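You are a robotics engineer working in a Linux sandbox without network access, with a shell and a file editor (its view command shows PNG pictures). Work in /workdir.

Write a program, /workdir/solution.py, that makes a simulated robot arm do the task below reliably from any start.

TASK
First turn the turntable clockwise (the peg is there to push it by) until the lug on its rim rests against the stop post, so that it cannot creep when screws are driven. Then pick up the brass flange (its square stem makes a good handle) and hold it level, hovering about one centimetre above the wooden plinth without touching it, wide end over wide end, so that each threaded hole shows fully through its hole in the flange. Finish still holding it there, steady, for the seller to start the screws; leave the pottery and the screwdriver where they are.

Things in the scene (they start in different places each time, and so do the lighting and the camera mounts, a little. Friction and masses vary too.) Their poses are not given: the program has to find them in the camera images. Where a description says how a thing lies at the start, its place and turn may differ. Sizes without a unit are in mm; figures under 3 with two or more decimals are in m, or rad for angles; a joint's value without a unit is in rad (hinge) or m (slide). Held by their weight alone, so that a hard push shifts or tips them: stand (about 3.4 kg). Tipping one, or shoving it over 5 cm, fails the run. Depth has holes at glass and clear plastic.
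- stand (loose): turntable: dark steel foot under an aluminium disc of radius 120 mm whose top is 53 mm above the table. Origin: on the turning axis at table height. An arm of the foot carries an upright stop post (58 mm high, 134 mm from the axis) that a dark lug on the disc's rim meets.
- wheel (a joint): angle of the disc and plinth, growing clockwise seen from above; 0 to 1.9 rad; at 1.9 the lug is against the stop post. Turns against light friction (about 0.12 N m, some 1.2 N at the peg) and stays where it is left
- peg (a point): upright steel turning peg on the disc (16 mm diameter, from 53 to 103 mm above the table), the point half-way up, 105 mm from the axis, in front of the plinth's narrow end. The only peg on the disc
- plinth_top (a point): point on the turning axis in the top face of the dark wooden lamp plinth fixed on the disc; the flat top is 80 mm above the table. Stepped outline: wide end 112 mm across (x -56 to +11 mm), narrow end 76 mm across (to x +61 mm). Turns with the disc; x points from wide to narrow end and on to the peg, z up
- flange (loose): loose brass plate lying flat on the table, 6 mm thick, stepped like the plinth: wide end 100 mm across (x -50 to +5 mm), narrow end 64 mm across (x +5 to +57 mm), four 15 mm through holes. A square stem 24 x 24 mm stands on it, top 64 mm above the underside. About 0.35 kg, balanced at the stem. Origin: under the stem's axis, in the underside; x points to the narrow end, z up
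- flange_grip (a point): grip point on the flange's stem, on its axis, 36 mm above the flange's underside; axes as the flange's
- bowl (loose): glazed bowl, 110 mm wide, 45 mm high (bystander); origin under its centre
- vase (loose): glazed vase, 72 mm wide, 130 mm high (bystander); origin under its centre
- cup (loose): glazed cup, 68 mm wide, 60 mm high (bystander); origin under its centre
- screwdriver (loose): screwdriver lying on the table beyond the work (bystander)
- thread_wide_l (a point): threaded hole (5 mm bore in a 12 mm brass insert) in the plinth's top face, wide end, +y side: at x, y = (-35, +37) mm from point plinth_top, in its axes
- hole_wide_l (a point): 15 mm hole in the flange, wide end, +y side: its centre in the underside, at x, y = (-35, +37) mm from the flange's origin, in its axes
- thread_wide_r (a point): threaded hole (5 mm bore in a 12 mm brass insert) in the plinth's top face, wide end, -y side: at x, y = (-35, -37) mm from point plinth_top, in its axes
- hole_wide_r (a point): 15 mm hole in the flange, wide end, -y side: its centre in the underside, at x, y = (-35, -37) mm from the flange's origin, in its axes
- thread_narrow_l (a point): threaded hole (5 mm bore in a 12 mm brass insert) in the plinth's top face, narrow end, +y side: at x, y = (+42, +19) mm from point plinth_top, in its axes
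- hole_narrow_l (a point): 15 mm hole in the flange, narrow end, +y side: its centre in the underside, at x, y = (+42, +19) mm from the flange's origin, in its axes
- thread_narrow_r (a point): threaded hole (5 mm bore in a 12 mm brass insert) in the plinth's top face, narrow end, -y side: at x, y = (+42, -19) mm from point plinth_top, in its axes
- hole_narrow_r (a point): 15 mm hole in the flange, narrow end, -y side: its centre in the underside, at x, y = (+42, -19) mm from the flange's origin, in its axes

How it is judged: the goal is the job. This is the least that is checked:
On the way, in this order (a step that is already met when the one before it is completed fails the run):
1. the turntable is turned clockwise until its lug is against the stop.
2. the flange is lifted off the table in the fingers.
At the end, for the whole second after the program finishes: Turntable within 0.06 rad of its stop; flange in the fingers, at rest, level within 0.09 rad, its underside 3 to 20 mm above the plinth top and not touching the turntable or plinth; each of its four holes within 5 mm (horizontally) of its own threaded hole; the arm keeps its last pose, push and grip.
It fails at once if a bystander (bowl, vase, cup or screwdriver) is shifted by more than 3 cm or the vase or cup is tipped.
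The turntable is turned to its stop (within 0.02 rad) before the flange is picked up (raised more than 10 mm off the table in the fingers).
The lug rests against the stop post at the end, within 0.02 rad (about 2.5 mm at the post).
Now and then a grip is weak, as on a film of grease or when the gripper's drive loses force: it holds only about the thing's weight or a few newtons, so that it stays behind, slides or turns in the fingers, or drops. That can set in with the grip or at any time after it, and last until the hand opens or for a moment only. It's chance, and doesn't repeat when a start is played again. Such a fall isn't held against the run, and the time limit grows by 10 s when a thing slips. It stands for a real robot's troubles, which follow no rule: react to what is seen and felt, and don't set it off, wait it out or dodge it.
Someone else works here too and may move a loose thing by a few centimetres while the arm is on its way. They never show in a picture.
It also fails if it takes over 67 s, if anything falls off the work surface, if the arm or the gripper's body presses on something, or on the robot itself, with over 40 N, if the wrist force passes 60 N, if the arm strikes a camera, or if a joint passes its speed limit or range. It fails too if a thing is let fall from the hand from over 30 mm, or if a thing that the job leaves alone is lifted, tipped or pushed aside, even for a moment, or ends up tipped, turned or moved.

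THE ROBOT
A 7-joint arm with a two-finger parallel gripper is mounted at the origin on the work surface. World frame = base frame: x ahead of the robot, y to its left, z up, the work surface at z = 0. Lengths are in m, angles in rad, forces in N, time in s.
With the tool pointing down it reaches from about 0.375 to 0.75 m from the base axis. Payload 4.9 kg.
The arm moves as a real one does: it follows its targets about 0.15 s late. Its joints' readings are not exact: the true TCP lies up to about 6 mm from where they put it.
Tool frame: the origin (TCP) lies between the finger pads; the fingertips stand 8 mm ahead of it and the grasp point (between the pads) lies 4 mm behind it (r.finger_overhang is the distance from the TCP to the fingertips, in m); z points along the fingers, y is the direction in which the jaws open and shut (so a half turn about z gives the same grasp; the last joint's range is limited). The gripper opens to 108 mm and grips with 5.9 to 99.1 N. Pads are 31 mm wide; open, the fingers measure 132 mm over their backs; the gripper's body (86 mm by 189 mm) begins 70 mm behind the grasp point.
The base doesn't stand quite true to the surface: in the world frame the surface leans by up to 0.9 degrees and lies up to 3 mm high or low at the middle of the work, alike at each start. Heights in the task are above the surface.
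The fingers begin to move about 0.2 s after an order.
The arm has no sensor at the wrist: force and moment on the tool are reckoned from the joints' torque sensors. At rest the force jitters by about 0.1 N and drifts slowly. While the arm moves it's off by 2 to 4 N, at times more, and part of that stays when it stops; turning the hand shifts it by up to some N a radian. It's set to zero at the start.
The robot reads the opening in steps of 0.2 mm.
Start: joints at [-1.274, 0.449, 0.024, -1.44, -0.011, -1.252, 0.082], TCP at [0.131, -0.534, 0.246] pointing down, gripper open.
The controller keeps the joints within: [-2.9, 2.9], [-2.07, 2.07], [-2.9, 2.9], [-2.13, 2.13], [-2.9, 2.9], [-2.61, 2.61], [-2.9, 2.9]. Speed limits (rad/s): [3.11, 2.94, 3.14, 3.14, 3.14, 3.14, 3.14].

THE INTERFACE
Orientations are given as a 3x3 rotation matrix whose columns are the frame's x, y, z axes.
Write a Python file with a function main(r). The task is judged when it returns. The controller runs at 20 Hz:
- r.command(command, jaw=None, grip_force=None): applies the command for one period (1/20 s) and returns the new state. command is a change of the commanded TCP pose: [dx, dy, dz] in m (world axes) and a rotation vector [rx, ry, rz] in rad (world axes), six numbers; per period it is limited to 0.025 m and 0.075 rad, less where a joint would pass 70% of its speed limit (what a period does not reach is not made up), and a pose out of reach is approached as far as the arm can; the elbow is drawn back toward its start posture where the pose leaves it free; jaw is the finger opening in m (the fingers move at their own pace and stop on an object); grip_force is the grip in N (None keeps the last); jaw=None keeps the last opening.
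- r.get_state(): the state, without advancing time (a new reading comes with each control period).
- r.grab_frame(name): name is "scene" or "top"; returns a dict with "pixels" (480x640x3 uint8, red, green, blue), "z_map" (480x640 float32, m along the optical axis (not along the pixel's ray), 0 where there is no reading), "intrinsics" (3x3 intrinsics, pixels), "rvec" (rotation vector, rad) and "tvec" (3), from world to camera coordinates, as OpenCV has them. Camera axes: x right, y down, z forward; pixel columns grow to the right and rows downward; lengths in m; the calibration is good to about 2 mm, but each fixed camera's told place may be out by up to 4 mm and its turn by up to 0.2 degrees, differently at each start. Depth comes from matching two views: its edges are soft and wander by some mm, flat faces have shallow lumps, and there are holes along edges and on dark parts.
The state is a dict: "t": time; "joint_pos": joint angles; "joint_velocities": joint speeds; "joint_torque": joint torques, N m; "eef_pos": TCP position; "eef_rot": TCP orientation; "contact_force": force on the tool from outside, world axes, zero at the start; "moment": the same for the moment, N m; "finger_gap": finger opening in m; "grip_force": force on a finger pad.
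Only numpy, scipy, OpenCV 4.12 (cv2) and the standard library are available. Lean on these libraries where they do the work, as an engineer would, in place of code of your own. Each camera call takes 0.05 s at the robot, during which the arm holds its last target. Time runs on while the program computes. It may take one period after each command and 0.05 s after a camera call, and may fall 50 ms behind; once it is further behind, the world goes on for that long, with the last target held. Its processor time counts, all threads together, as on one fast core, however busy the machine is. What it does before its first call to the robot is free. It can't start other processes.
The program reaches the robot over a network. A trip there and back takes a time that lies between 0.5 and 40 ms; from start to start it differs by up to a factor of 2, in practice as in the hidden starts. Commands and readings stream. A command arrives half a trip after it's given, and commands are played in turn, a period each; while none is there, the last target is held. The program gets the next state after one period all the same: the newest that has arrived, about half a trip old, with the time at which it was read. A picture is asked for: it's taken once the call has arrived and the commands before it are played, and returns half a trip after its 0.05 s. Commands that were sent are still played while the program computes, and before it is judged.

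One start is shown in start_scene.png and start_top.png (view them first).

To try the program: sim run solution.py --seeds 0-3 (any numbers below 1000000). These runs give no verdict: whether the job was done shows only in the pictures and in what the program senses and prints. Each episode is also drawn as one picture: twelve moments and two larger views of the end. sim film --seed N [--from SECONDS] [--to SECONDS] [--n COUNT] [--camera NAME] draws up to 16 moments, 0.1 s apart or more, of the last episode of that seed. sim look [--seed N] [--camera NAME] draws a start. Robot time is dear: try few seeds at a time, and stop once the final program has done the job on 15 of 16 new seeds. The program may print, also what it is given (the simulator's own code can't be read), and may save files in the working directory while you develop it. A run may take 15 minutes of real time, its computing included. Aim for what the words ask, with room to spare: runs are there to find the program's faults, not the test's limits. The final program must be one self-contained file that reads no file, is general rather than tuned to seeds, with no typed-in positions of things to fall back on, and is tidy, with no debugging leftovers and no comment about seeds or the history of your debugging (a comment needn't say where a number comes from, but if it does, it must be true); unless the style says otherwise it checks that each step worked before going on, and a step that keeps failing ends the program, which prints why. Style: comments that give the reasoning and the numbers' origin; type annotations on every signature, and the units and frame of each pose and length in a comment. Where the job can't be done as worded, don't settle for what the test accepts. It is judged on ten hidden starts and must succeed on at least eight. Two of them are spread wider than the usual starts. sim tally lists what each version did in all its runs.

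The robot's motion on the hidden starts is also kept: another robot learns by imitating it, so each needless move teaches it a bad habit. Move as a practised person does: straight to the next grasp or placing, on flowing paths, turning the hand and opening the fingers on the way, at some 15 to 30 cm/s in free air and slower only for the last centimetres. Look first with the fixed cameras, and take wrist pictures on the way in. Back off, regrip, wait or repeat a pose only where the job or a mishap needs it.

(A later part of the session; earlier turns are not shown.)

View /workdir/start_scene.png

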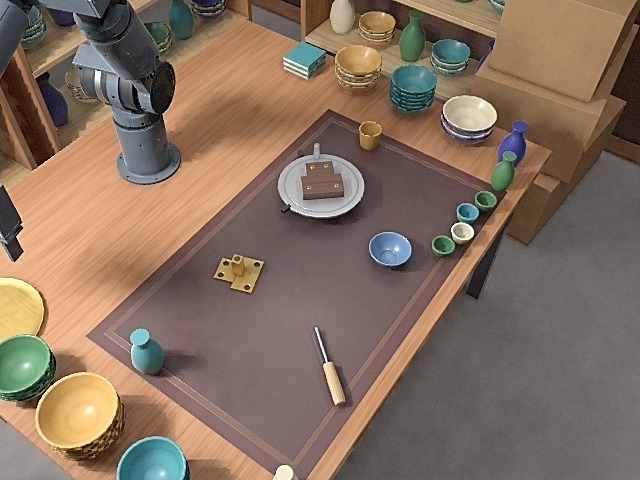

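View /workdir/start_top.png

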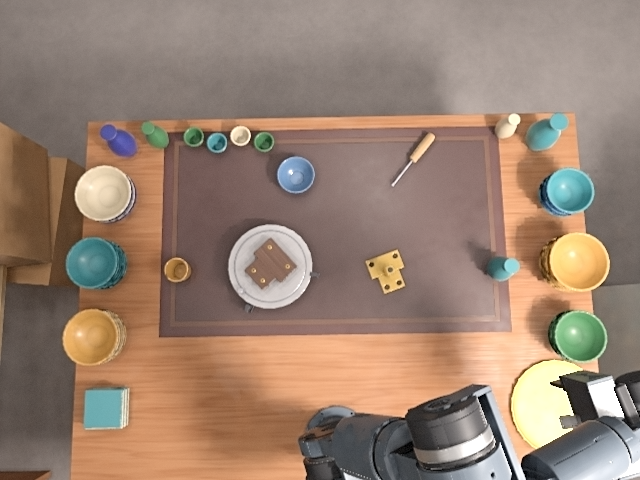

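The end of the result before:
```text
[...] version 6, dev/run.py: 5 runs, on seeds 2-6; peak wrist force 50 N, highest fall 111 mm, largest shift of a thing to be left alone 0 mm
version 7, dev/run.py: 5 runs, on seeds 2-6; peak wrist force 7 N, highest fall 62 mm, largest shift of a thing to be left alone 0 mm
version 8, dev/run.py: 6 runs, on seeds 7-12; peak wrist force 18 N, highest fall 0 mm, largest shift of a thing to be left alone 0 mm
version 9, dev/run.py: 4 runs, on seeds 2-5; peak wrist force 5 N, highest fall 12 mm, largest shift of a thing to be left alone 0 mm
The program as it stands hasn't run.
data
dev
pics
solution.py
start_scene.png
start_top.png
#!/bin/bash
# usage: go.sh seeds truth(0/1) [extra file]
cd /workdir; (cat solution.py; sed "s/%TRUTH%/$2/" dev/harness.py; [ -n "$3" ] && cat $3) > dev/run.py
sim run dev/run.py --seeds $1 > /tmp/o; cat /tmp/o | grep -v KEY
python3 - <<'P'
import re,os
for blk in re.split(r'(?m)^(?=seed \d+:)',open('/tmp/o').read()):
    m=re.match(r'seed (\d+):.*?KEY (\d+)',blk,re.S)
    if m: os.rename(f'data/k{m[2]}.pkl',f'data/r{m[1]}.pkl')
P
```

```bash
cd /workdir && cat -n solution.py | sed -n '274,307p;756,845p'; cat dev/harness.py
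```

```text
   274	HOLE_EDGES = circle_edges(HOLES, HOLE_RADIUS, PLATE, 16) * DARK_INSIDE
   275	PLINTH_EDGES = outline_edges(PLINTH_OUTLINE, PLINTH_TOP) * DARK_INSIDE
   276	INSERT_EDGES = circle_edges(HOLES, INSERT_RADIUS, PLINTH_TOP, 16)
   277	RIM_EDGES = circle_edges(np.zeros((1, 2)), DISC_RADIUS, DISC_TOP, 120)
   278	LEVER = 0.05  # m, about the holes' distance from the origin: makes turns comparable with shifts
   279	
   280	
   281	@dataclass
   282	class Fit:
   283	    """A measured pose and how far to trust it."""
   284	
   285	    pose: Array  # m and rad, table frame
   286	    agree: float  # share of the unhidden model edges that lie on an edge in the picture
   287	    spread: float  # m, standard error at the holes
   288	
   289	    def good(self) -> bool:
   290	        """Whether the model lies on the picture and enough of it shows to fix the pose."""
   291	        return self.agree > 0.5 and self.spread < 0.0012
   292	
   293	
   294	def edge_offsets(view: View, pixels: Array, across: Array, either: Array, reach: float) -> tuple[Array, Array]:
   295	    """How far (pixels) along unit vectors, within +- reach, the brightness drops most, and where it really does."""
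   296	    steps = np.arange(-18, 19) / 4
   297	    profile = sample(view.colour, pixels[:, None] + steps[:, None] * across[:, None], cv2.INTER_CUBIC)
   298	    drop, offsets = profile[:, :-4] - profile[:, 4:], steps[2:-2]
   299	    drop = np.where(either[:, None] > 0, np.linalg.norm(drop, axis=2) / np.sqrt(3), drop @ [0.3, 0.59, 0.11])
   300	    peak = np.argmax(np.where(np.abs(offsets) <= reach, drop, -np.inf), 1)
   301	    before, top, after = (drop[np.arange(len(peak)), peak + i] for i in (-1, 0, 1))
   302	    vertex = np.clip((after - before) / np.maximum(2 * top - before - after, 1e-3), -1, 1) / 8  # of a parabola
   303	    return offsets[peak] + vertex, (top > 5) & (top >= np.maximum(before, after))  # 5 grey levels top the noise
   304	
   305	
   306	def fit_edges(view: View, groups: list[Array], pose: Array, ceiling: float, reaches: tuple[float, ...],
   307	              may_tilt: bool = False, sides: Array | None = None) -> Fit:
   756	        return apart(pose, self.stand) < DISC_RADIUS
   757	
   758	    def stem_in_jaws(self) -> bool:
   759	        """Whether the fingers stand as far apart as the stem is wide."""
   760	        return abs(self.arm.state["finger_gap"] - STEM_WIDTH) < 0.003
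   761	
   762	    def check_grip(self) -> None:
   763	        """Raise a Mishap if the fingers have lost the stem or their force."""
   764	        if not self.stem_in_jaws():
   765	            raise Mishap("the stem is not between the fingers")
   766	        if self.arm.state["grip_force"] < 0.7 * GRIP_FORCE:
   767	            raise Mishap("the grip has lost its force")
   768	
   769	    def see_held(self, view: View, hand: Array) -> Array | None:
   770	        """The held flange's pose, if it shows; raises a Mishap if it has slid or turned in the fingers."""
   771	        expected = compose(hand, self.hold)
   772	        seen = see_flange(view, expected)
   773	        if seen is None or abs(seen[3] - expected[3]) > 0.3:  # a square stem in shut jaws cannot have turned so
   774	            return None
   775	        if abs(seen[2] - expected[2]) > 0.006 or np.linalg.norm(seen[4:] - expected[4:]) > 0.1:
   776	            raise Mishap("the flange has slipped in the fingers")
   777	        # From the side, an error of height shows as a shift of about as much, so both measures of it are used.
   778	        return view.camera.slide(seen, expected[2] + DEPTH_SHARE * (seen[2] - expected[2]))
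   779	
   780	    # ------------------------------------------------------------ turning
   781	    def pusher(self, yaw: float, z: float, flip: float) -> Array:
   782	        """The hand pose at height z (m) whose trailing pad lies flat on the peg when the plinth has this yaw (rad).
   783	
   784	        flip (rad, a multiple of pi) chooses which finger trails.
   785	        """
   786	        return level_pose(self.stand[:2] + turned(np.array([PEG_ORBIT, -PEG_PLAY]), yaw), z, yaw + flip)
   787	
   788	    def turn_to_stop(self) -> None:
   789	        """Push the peg round between loose fingers, which cannot force the stand off its axis."""
   790	        arm, lead = self.arm, PEG_PLAY / PEG_ORBIT  # rad by which the hand starts early, to straddle the peg evenly
   791	        gate = PEG_TOP + self.fingertips + 0.025  # m, TCP height
   792	
   793	        def cost(flip: float) -> float:
   794	            """How awkward the push is with the hand turned by flip (rad)."""
   795	            first, last = self.pusher(self.stand[3] + lead, gate, flip), self.pusher(self.stop_yaw, gate, flip)
   796	            return abs(first[3] - arm.target[3]) + wrist_strain(first) + wrist_strain(last)
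   797	
   798	        flip = min(np.arange(-4, 5) * np.pi, key=cost)
   799	        arm.jaw = PEG_JAW
   800	        self.reach(self.pusher(self.stand[3] + lead, gate, flip), SLOW)
   801	        self.watch_stand(arm.look()[0], self.flange)  # someone may have moved it meanwhile
   802	
   803	        start, entry = self.stand[3], self.stand[3] + lead
   804	        creep_from = min(self.stop_yaw + 0.08, entry - 0.08)  # rad; 8 mm covers the usual error of arm and camera
   805	        turn_in = rounded(np.array([entry, PUSH_HEIGHT + 0.015]), np.array([entry, PUSH_HEIGHT]),
   806	                          np.array([entry - 0.07, PUSH_HEIGHT]))
   807	        sweep = at_height(np.linspace(entry - 0.07, creep_from, 40)[:, None], PUSH_HEIGHT)
   808	        path = [self.pusher(yaw, z, flip) for yaw, z in [(entry, gate - 0.012), *turn_in, *sweep]]
   809	        # Braking gently keeps the disc from coasting away from the pad.
   810	        poses = list(timed(np.array([arm.target, *path]), SLOW, arm.speed, CREEP, 0.4))
   811	        poses += [self.pusher(yaw, PUSH_HEIGHT, flip)
   812	                  for yaw in np.arange(creep_from, self.stop_yaw - 0.15, -CREEP * PERIOD / PEG_ORBIT)[1:]]
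   813	        felt = self.push(poses, flip)
   814	
   815	        # Take the pad off the peg at once: the command is ahead of the hand.
   816	        arm.follow([self.pusher(arm.pose()[3] - flip + 0.06, PUSH_HEIGHT, flip)])
   817	        view, pushed = arm.look()[0], level_pose(self.stand, 0.0, self.stop_yaw)
   818	        self.watch_flange(view)
   819	        fit = see_stand(view.without(self.flange), pushed) or see_stand(arm.look("top")[0].without(self.flange), pushed)
   820	        if fit is None:  # hidden by the arm: go by feel, and let the next good picture give the yaw
   821	            self.stand, self.spread, self.stopped = pushed, 0.001, felt
   822	        else:
   823	            self.stand, self.spread = fit.pose, fit.spread
   824	            blocked = felt and abs(fit.pose[3] - start) < 0.02  # pushed once more, it would not turn
   825	            self.stopped = blocked or fit.pose[3] - self.stop_yaw < POST_DOUBT
   826	        self.check_stopped()
   827	        self.stop_yaw, self.knocked = self.stand[3], False
   828	
   829	    def push(self, poses: list[Array], flip: float) -> bool:
   830	        """Follow hand poses until the lug is felt to meet the post; returns whether it was.
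   831	
   832	        The wrist's reading wanders by more than the stand can resist, but the pad's is steady. It shows
   833	        half the push: 0.6 N while the disc turns, and was measured at 1.6 N or more against the post.
   834	        """
   835	        arm, bump = self.arm, self.arm.bump_check()
   836	        recent: deque[float] = deque([np.inf], maxlen=5)
   837	        for pose in poses:
   838	            arm.follow([pose], bump)
   839	            force = arm.state["grip_force"]
   840	            if arm.pose()[3] - flip < self.stop_yaw + 0.2 and force > max(np.median(recent) + 0.35, 1.0):
   841	                return True
   842	            recent.append(force)
   843	        return False
   844	
   845	    # ------------------------------------------------------------ picking

# ---------------- development harness
import pickle as _pk, sys as _sys, traceback as _tb
TRUTH=%TRUTH%
class Proxy:
    def __init__(s,r): s.r=r;s.finger_overhang=r.finger_overhang;s.log=[];s.frames=[];s.job=None
    def who(s):
        f=_sys._getframe(2)
        while f and f.f_code.co_name not in('turn_to_stop','push','pick','carry','align','set_down','recover','__init__','truth'): f=f.f_back
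        return f.f_code.co_name if f else '?'
    def command(s,c,j=None,g=None):
        st=s.r.command(c,j,g);s.log.append((s.who(),np.array(c),j,st));return st
    def get_state(s): return s.r.get_state()
    def grab_frame(s,n):
        f=s.r.grab_frame(n);s.frames.append((s.who(),n,f,s.r.get_state()));return f
def truth(j,p):
    a=j.arm;U=np.array([1e3,1e3,1e3,57.3]);np.set_printoptions(precision=2,suppress=True)
    a.wait(20);print('after 1 s: gap',a.state['finger_gap'],'grip',a.state['grip_force'])
    if not TRUTH: return
    z0=a.pose()[2];fs=[]
    for i in range(90):
        a.step(a.target-[0,0,.0008 if i<6 else .0003,0,0,0]);fs.append(a.state['contact_force'][2])
        if i>8 and fs[-1]-np.median(fs[-12:])>5: break
    gap=z0-a.pose()[2];a.step(a.pose());a.jaw=.07;a.wait(14)
    sw=-.8 if a.target[1]<0 else .8
    a.glide(rounded(a.target,a.target+[0,0,.1,0,0,0],a.target+[0,0,.1,0,0,0]),FAST,.1)
    a.glide(arch(a.target,level_pose(turned(a.target[:2],sw*.7),.25,a.target[3]+sw*.7),j.obstacles(),.01),FAST,0);a.wait(3)
    v=a.look('top')[0];a.look()
    f=fit_edges(v,[PLATE_EDGES,HOLE_EDGES],level_pose(j.stand,.08,j.stand[3]),.03,(2,1.5,1.5,1.5));st=fit_stand(v,j.stand)
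    H=at_height(HOLES,0.)
    print('TRUTH gap %.1f'%(gap*1e3),'d',(f.pose-j.stand)[[0,1,3]]*U[[0,1,3]],'worst %.1f'%(1e3*np.linalg.norm((place(f.pose,H)-place(j.stand,H))[:,:2],axis=1).max()),'stand top',(st.pose-j.stand)[[0,1,3]]*U[[0,1,3]],'agree %.2f'%f.agree)
_see=Job.see_held
def _see2(s,v,h):
    e=compose(h,s.hold);q=see_flange(v,e)
    print('  held t=%.1f'%s.arm.state['t'],None if q is None else np.round(np.r_[(q-e)[:3]*1e3,np.degrees([wrap(q[3]-e[3]),*fit_flange(v,q,True).pose[4:]])],1),None if q is None else '%.2f'%fit_flange(v,q).agree)
    return _see(s,v,h)
if TRUTH: Job.see_held=_see2
def main(r):
    p=Proxy(r);j=None
    try:
        j=Job(p);s0=j.stand.copy();y0=j.stop_yaw;f0=j.flange.copy()
        j.run()
        print('DONE t=%.1f'%j.arm.state['t'],'stand',np.round(s0[[0,1,3]],3),'shift',np.round((j.stand-s0)[:2]*1e3,1),'stop-pred %.3f'%(j.stand[3]-y0),'flange moved',np.round((j.flange-f0)[:2]*1e3,1))
        truth(j,p)
    except Mishap as m: print('GIVE UP',m)
    except Exception: print(_tb.format_exc())
    k=int(abs(p.frames[0][2]['tvec'][0])*1e7);_pk.dump((p.log,p.frames[:28]),open('data/k%d.pkl'%k,'wb'));print('KEY',k)
```

```bash
cd /workdir && awk 'length>120' solution.py; python3 -m pyflakes solution.py 2>/dev/null; sim run solution.py --seeds 100-103
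```

```text
seed 100: ran (15.68 s, 0.13 s of it while the program computed)
  peaks (forces smoothed over 0.04 s; joint_speed as a share of its limit): {'wrist_N': 5.52, 'joint_speed': 0.47}
  printed:
    holding the flange 10.1 mm over the plinth, worst hole seen 0.4 mm off
seed 101: ran (14.62 s, 0.12 s of it while the program computed)
  peaks (forces smoothed over 0.04 s; joint_speed as a share of its limit): {'wrist_N': 5.52, 'joint_speed': 0.3}
  printed:
    holding the flange 10.0 mm over the plinth, worst hole seen 0.1 mm off
seed 102: ran (14.34 s, 0.12 s of it while the program computed)
  peaks (forces smoothed over 0.04 s; joint_speed as a share of its limit): {'wrist_N': 4.6, 'joint_speed': 0.28}; upsets: ['flange was moved 26 mm at 5.5 s']
  printed:
    holding the flange 9.8 mm over the plinth, worst hole seen 1.5 mm off
seed 103: ran (13.62 s, 0.17 s of it while the program computed)
  peaks (forces smoothed over 0.04 s; joint_speed as a share of its limit): {'wrist_N': 4.61, 'joint_speed': 0.31}; upsets: ['flange was moved 18 mm at 3.4 s']
  printed:
    holding the flange 9.7 mm over the plinth, worst hole seen 0.5 mm off
seed 100 drawn, picture: /workdir/pics/film_45_100.png
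seed 101 drawn, picture: /workdir/pics/film_45_101.png
seed 102 drawn, picture: /workdir/pics/film_45_102.png
seed 103 drawn, picture: /workdir/pics/film_45_103.png
4 run
```

View /workdir/pics/film_45_100.png

View /workdir/pics/film_45_102.png

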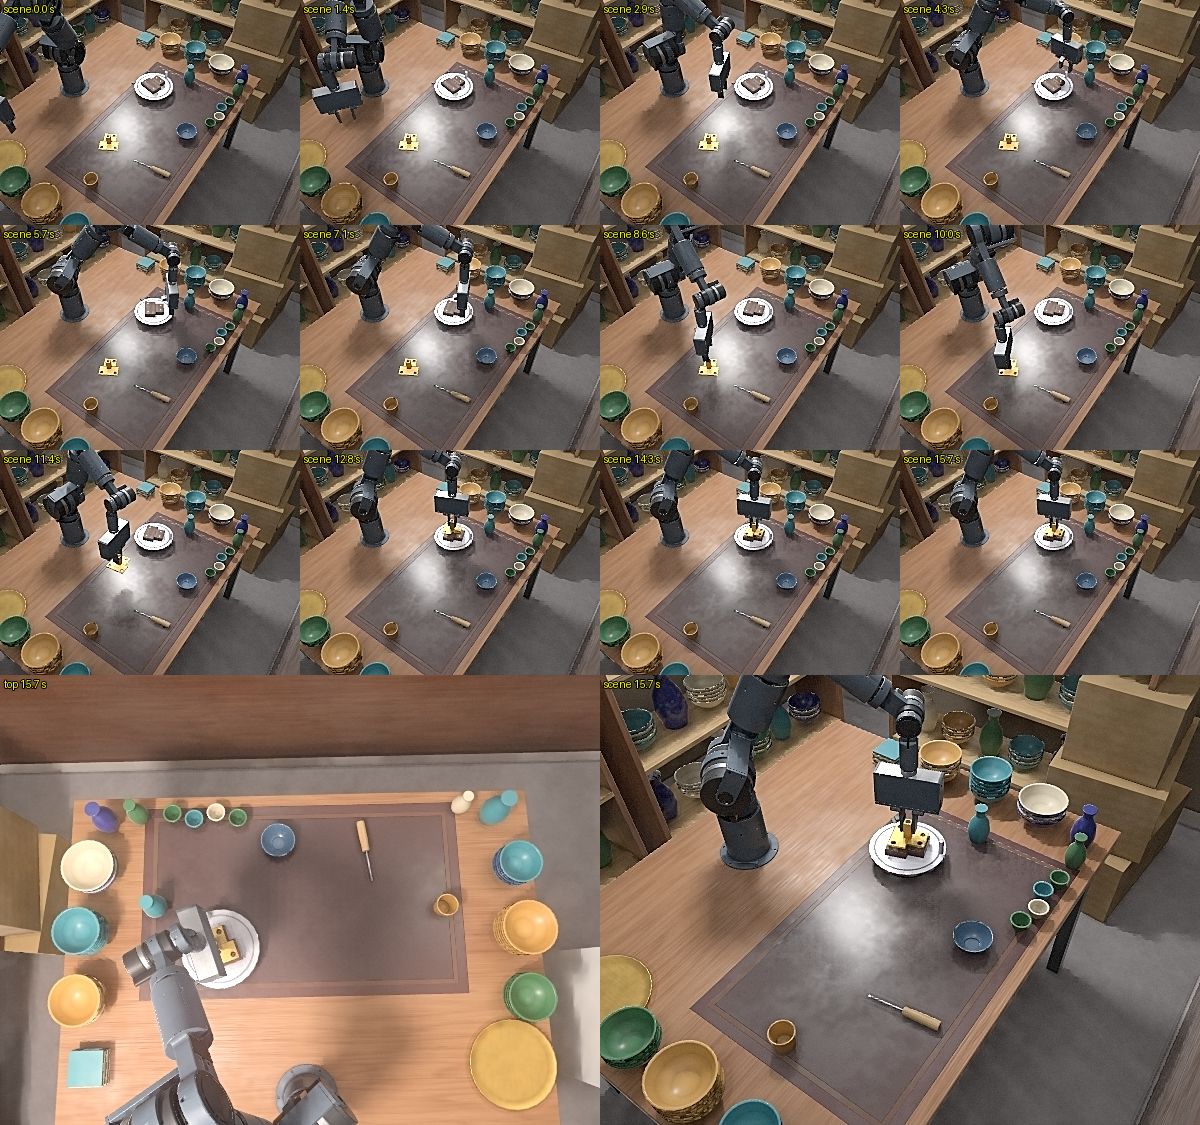

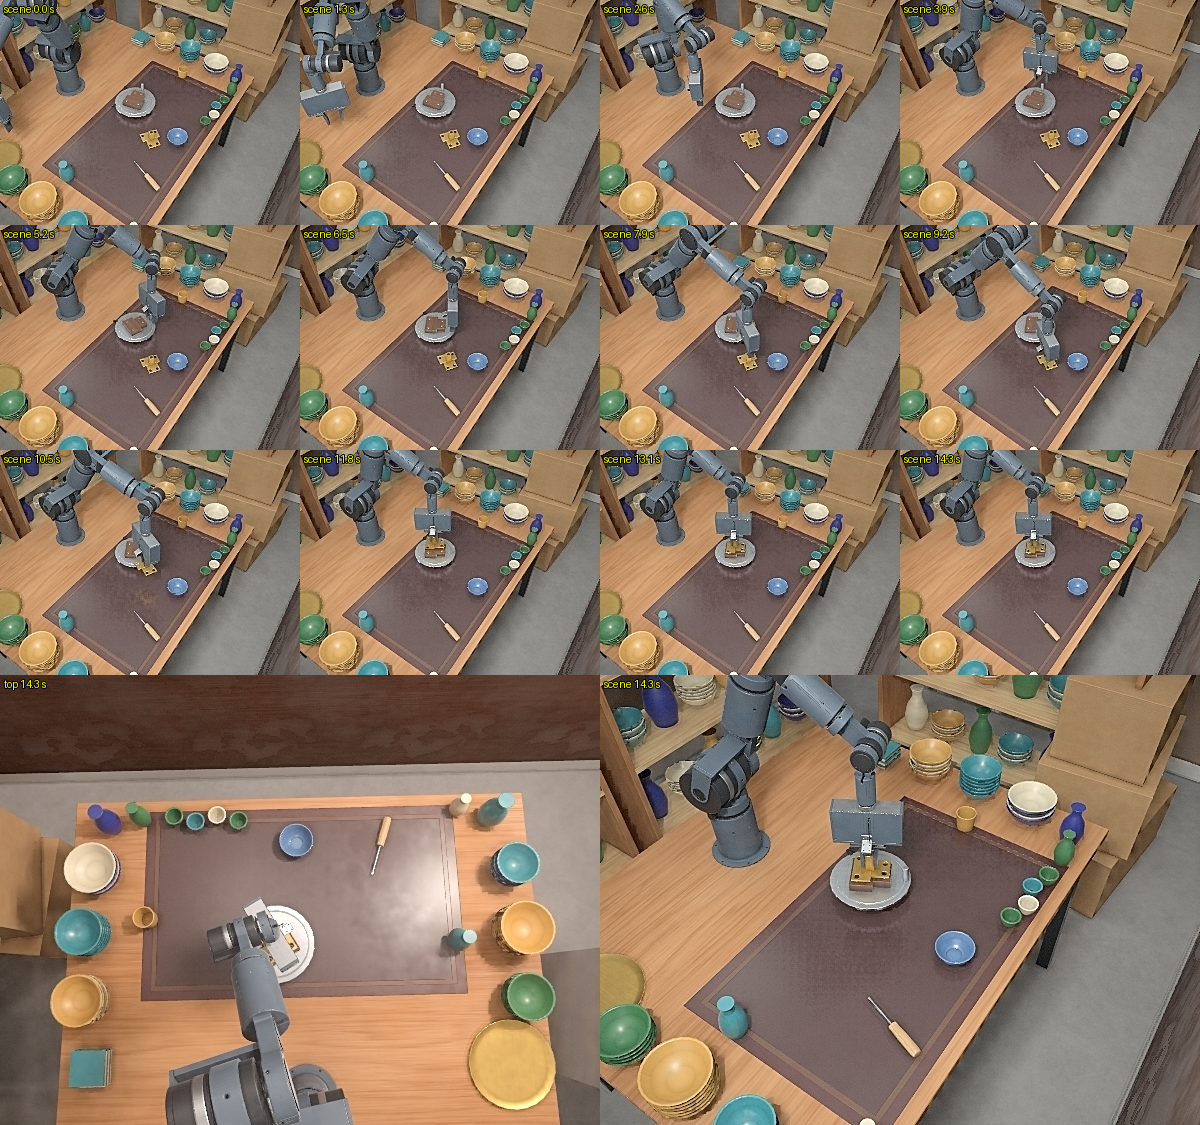

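```bash
cd /workdir && sim run solution.py --seeds 104-107
```

```text
seed 104: ran (15.76 s, 0.15 s of it while the program computed)
  peaks (forces smoothed over 0.04 s; joint_speed as a share of its limit): {'wrist_N': 4.76, 'joint_speed': 0.25}
  printed:
    holding the flange 9.6 mm over the plinth, worst hole seen 0.6 mm off
seed 105: ran (15.93 s, 0.15 s of it while the program computed)
  peaks (forces smoothed over 0.04 s; joint_speed as a share of its limit): {'wrist_N': 5.68, 'joint_speed': 0.25}; upsets: ['flange was moved 29 mm at 9.3 s']
  printed:
    holding the flange 10.1 mm over the plinth, worst hole seen 0.6 mm off
seed 106: ran (15.38 s, 0.06 s of it while the program computed)
  peaks (forces smoothed over 0.04 s; joint_speed as a share of its limit): {'wrist_N': 5.62, 'joint_speed': 0.37}
  printed:
    holding the flange 9.5 mm over the plinth, worst hole seen 1.1 mm off
seed 107: ran (15.42 s, 0.14 s of it while the program computed)
  peaks (forces smoothed over 0.04 s; joint_speed as a share of its limit): {'wrist_N': 5.93, 'joint_speed': 0.22}
  printed:
    holding the flange 9.7 mm over the plinth, worst hole seen 0.9 mm off
seed 104 drawn, picture: /workdir/pics/film_49_104.png
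seed 105 drawn, picture: /workdir/pics/film_49_105.png
seed 106 drawn, picture: /workdir/pics/film_49_106.png
seed 107 drawn, picture: /workdir/pics/film_49_107.png
4 run
```

```bash
cd /workdir && sim run solution.py --seeds 108-111
```

```text
seed 108: ran (15.56 s, 0.15 s of it while the program computed)
  peaks (forces smoothed over 0.04 s; joint_speed as a share of its limit): {'wrist_N': 5.57, 'joint_speed': 0.22}; upsets: ['flange was moved 27 mm at 1.9 s']
  printed:
    holding the flange 9.7 mm over the plinth, worst hole seen 1.1 mm off
seed 109: ran (13.89 s, 0.14 s of it while the program computed)
  peaks (forces smoothed over 0.04 s; joint_speed as a share of its limit): {'wrist_N': 5.16, 'joint_speed': 0.38}
  printed:
    holding the flange 9.8 mm over the plinth, worst hole seen 0.3 mm off
seed 110: ran (15.07 s, 0.12 s of it while the program computed)
  peaks (forces smoothed over 0.04 s; joint_speed as a share of its limit): {'wrist_N': 5.59, 'joint_speed': 0.37}
  printed:
    holding the flange 10.2 mm over the plinth, worst hole seen 1.0 mm off
seed 111: ran (14.39 s, 0.17 s of it while the program computed)
  peaks (forces smoothed over 0.04 s; joint_speed as a share of its limit): {'wrist_N': 5.08, 'joint_speed': 0.26}
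  printed:
    holding the flange 9.8 mm over the plinth, worst hole seen 0.6 mm off
seed 108 drawn, picture: /workdir/pics/film_53_108.png
seed 109 drawn, picture: /workdir/pics/film_53_109.png
seed 110 drawn, picture: /workdir/pics/film_53_110.png
seed 111 drawn, picture: /workdir/pics/film_53_111.png
4 run
```

```bash
cd /workdir && sim run solution.py --seeds 112-115
```

```text
seed 112: ran (16.16 s, 0.15 s of it while the program computed)
  peaks (forces smoothed over 0.04 s; joint_speed as a share of its limit): {'wrist_N': 5.22, 'joint_speed': 0.48}
  printed:
    holding the flange 10.5 mm over the plinth, worst hole seen 0.5 mm off
seed 113: ran (15.17 s, 0.12 s of it while the program computed)
  peaks (forces smoothed over 0.04 s; joint_speed as a share of its limit): {'wrist_N': 5.26, 'joint_speed': 0.47}
  printed:
    holding the flange 9.9 mm over the plinth, worst hole seen 0.7 mm off
seed 114: ran (14.0 s, 0.12 s of it while the program computed)
  peaks (forces smoothed over 0.04 s; joint_speed as a share of its limit): {'wrist_N': 5.26, 'joint_speed': 0.48}
  printed:
    holding the flange 10.3 mm over the plinth, worst hole seen 0.9 mm off
seed 115: ran (12.91 s, 0.12 s of it while the program computed)
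  peaks (forces smoothed over 0.04 s; joint_speed as a share of its limit): {'wrist_N': 4.6, 'joint_speed': 0.34}
  printed:
    holding the flange 10.3 mm over the plinth, worst hole seen 1.2 mm off
seed 112 drawn, picture: /workdir/pics/film_57_112.png
seed 113 drawn, picture: /workdir/pics/film_57_113.png
seed 114 drawn, picture: /workdir/pics/film_57_114.png
seed 115 drawn, picture: /workdir/pics/film_57_115.png
4 run
```

```bash
cd /workdir && cat > dev/ends.py <<'E'
import cv2,numpy as np,glob
tiles=[]
for s in range(100,116):
    im=cv2.imread(glob.glob(f'pics/film_*_{s}.png')[0]);sc=im[675:,600:]
    b,g,r=[c.astype(float) for c in cv2.split(sc)]
    m=((abs(r-b)<22)&(g>115)).astype(np.float32)
    m[:130]=0;m[380:]=0;m[:,:90]=0;m[:,420:]=0
    y=((2*g-r-b>0.12*g)&(r>g-10)&(b<.8*g)).astype(np.float32)
    sco=cv2.GaussianBlur(m,(0,0),20)*cv2.GaussianBlur(y,(0,0),9)
    _,_,_,(x,yy)=cv2.minMaxLoc(sco)
    t=cv2.resize(cv2.getRectSubPix(sc,(130,110),(float(x),float(yy))),None,fx=3,fy=3,interpolation=cv2.INTER_CUBIC)
    cv2.putText(t,str(s),(4,20),0,.7,(0,255,255),2);tiles.append(t)
cv2.imwrite('pics/ends.png',np.vstack([np.hstack(tiles[i:i+4]) for i in range(0,16,4)]))
E
python3 dev/ends.py; sim tally | tail -3; rm -rf __pycache__; ls
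```

View /workdir/pics/ends.png

```text
version 8, dev/run.py: 6 runs, on seeds 7-12; peak wrist force 18 N, highest fall 0 mm, largest shift of a thing to be left alone 0 mm
version 9, dev/run.py: 4 runs, on seeds 2-5; peak wrist force 5 N, highest fall 12 mm, largest shift of a thing to be left alone 0 mm
version 10, solution.py as it stands: 16 runs, on seeds 100-115; peak wrist force 6 N, highest fall 0 mm, largest shift of a thing to be left alone 0 mm
data
dev
pics
solution.py
start_scene.png
start_top.png
```

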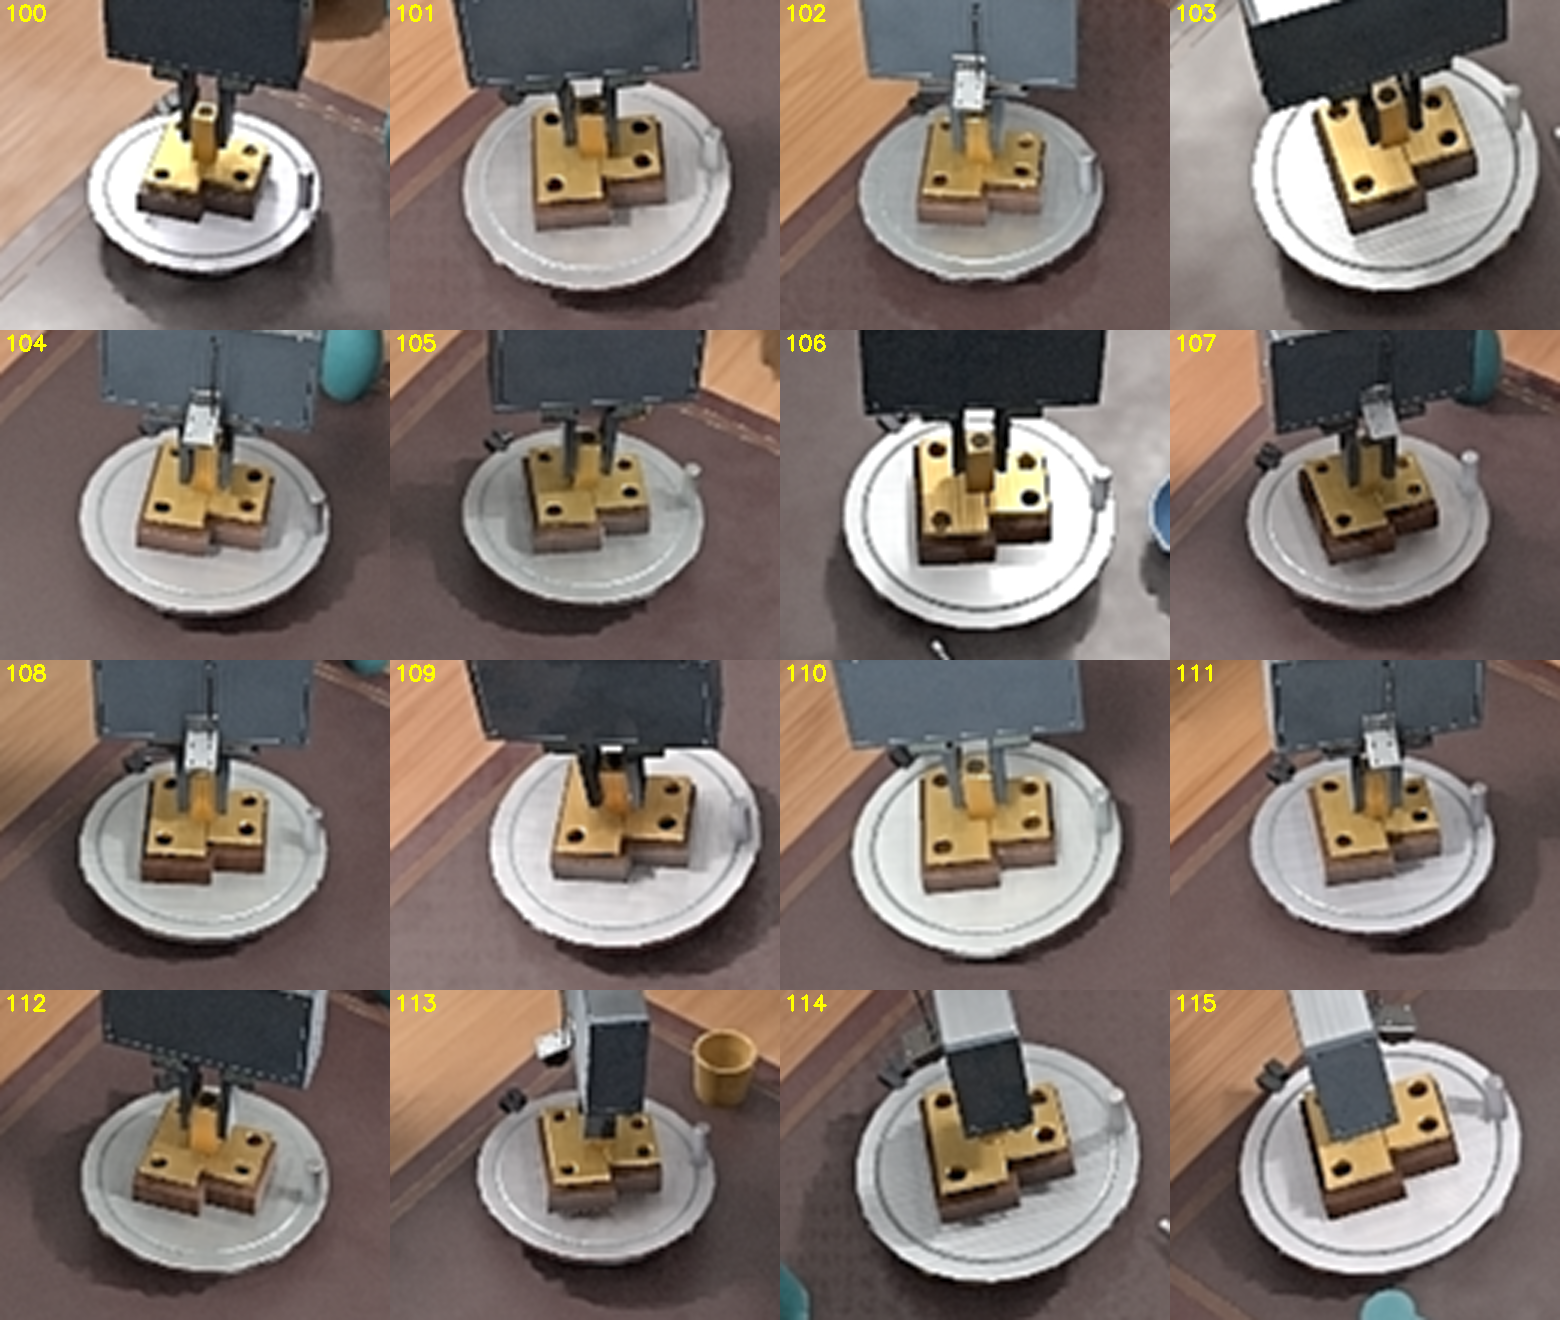

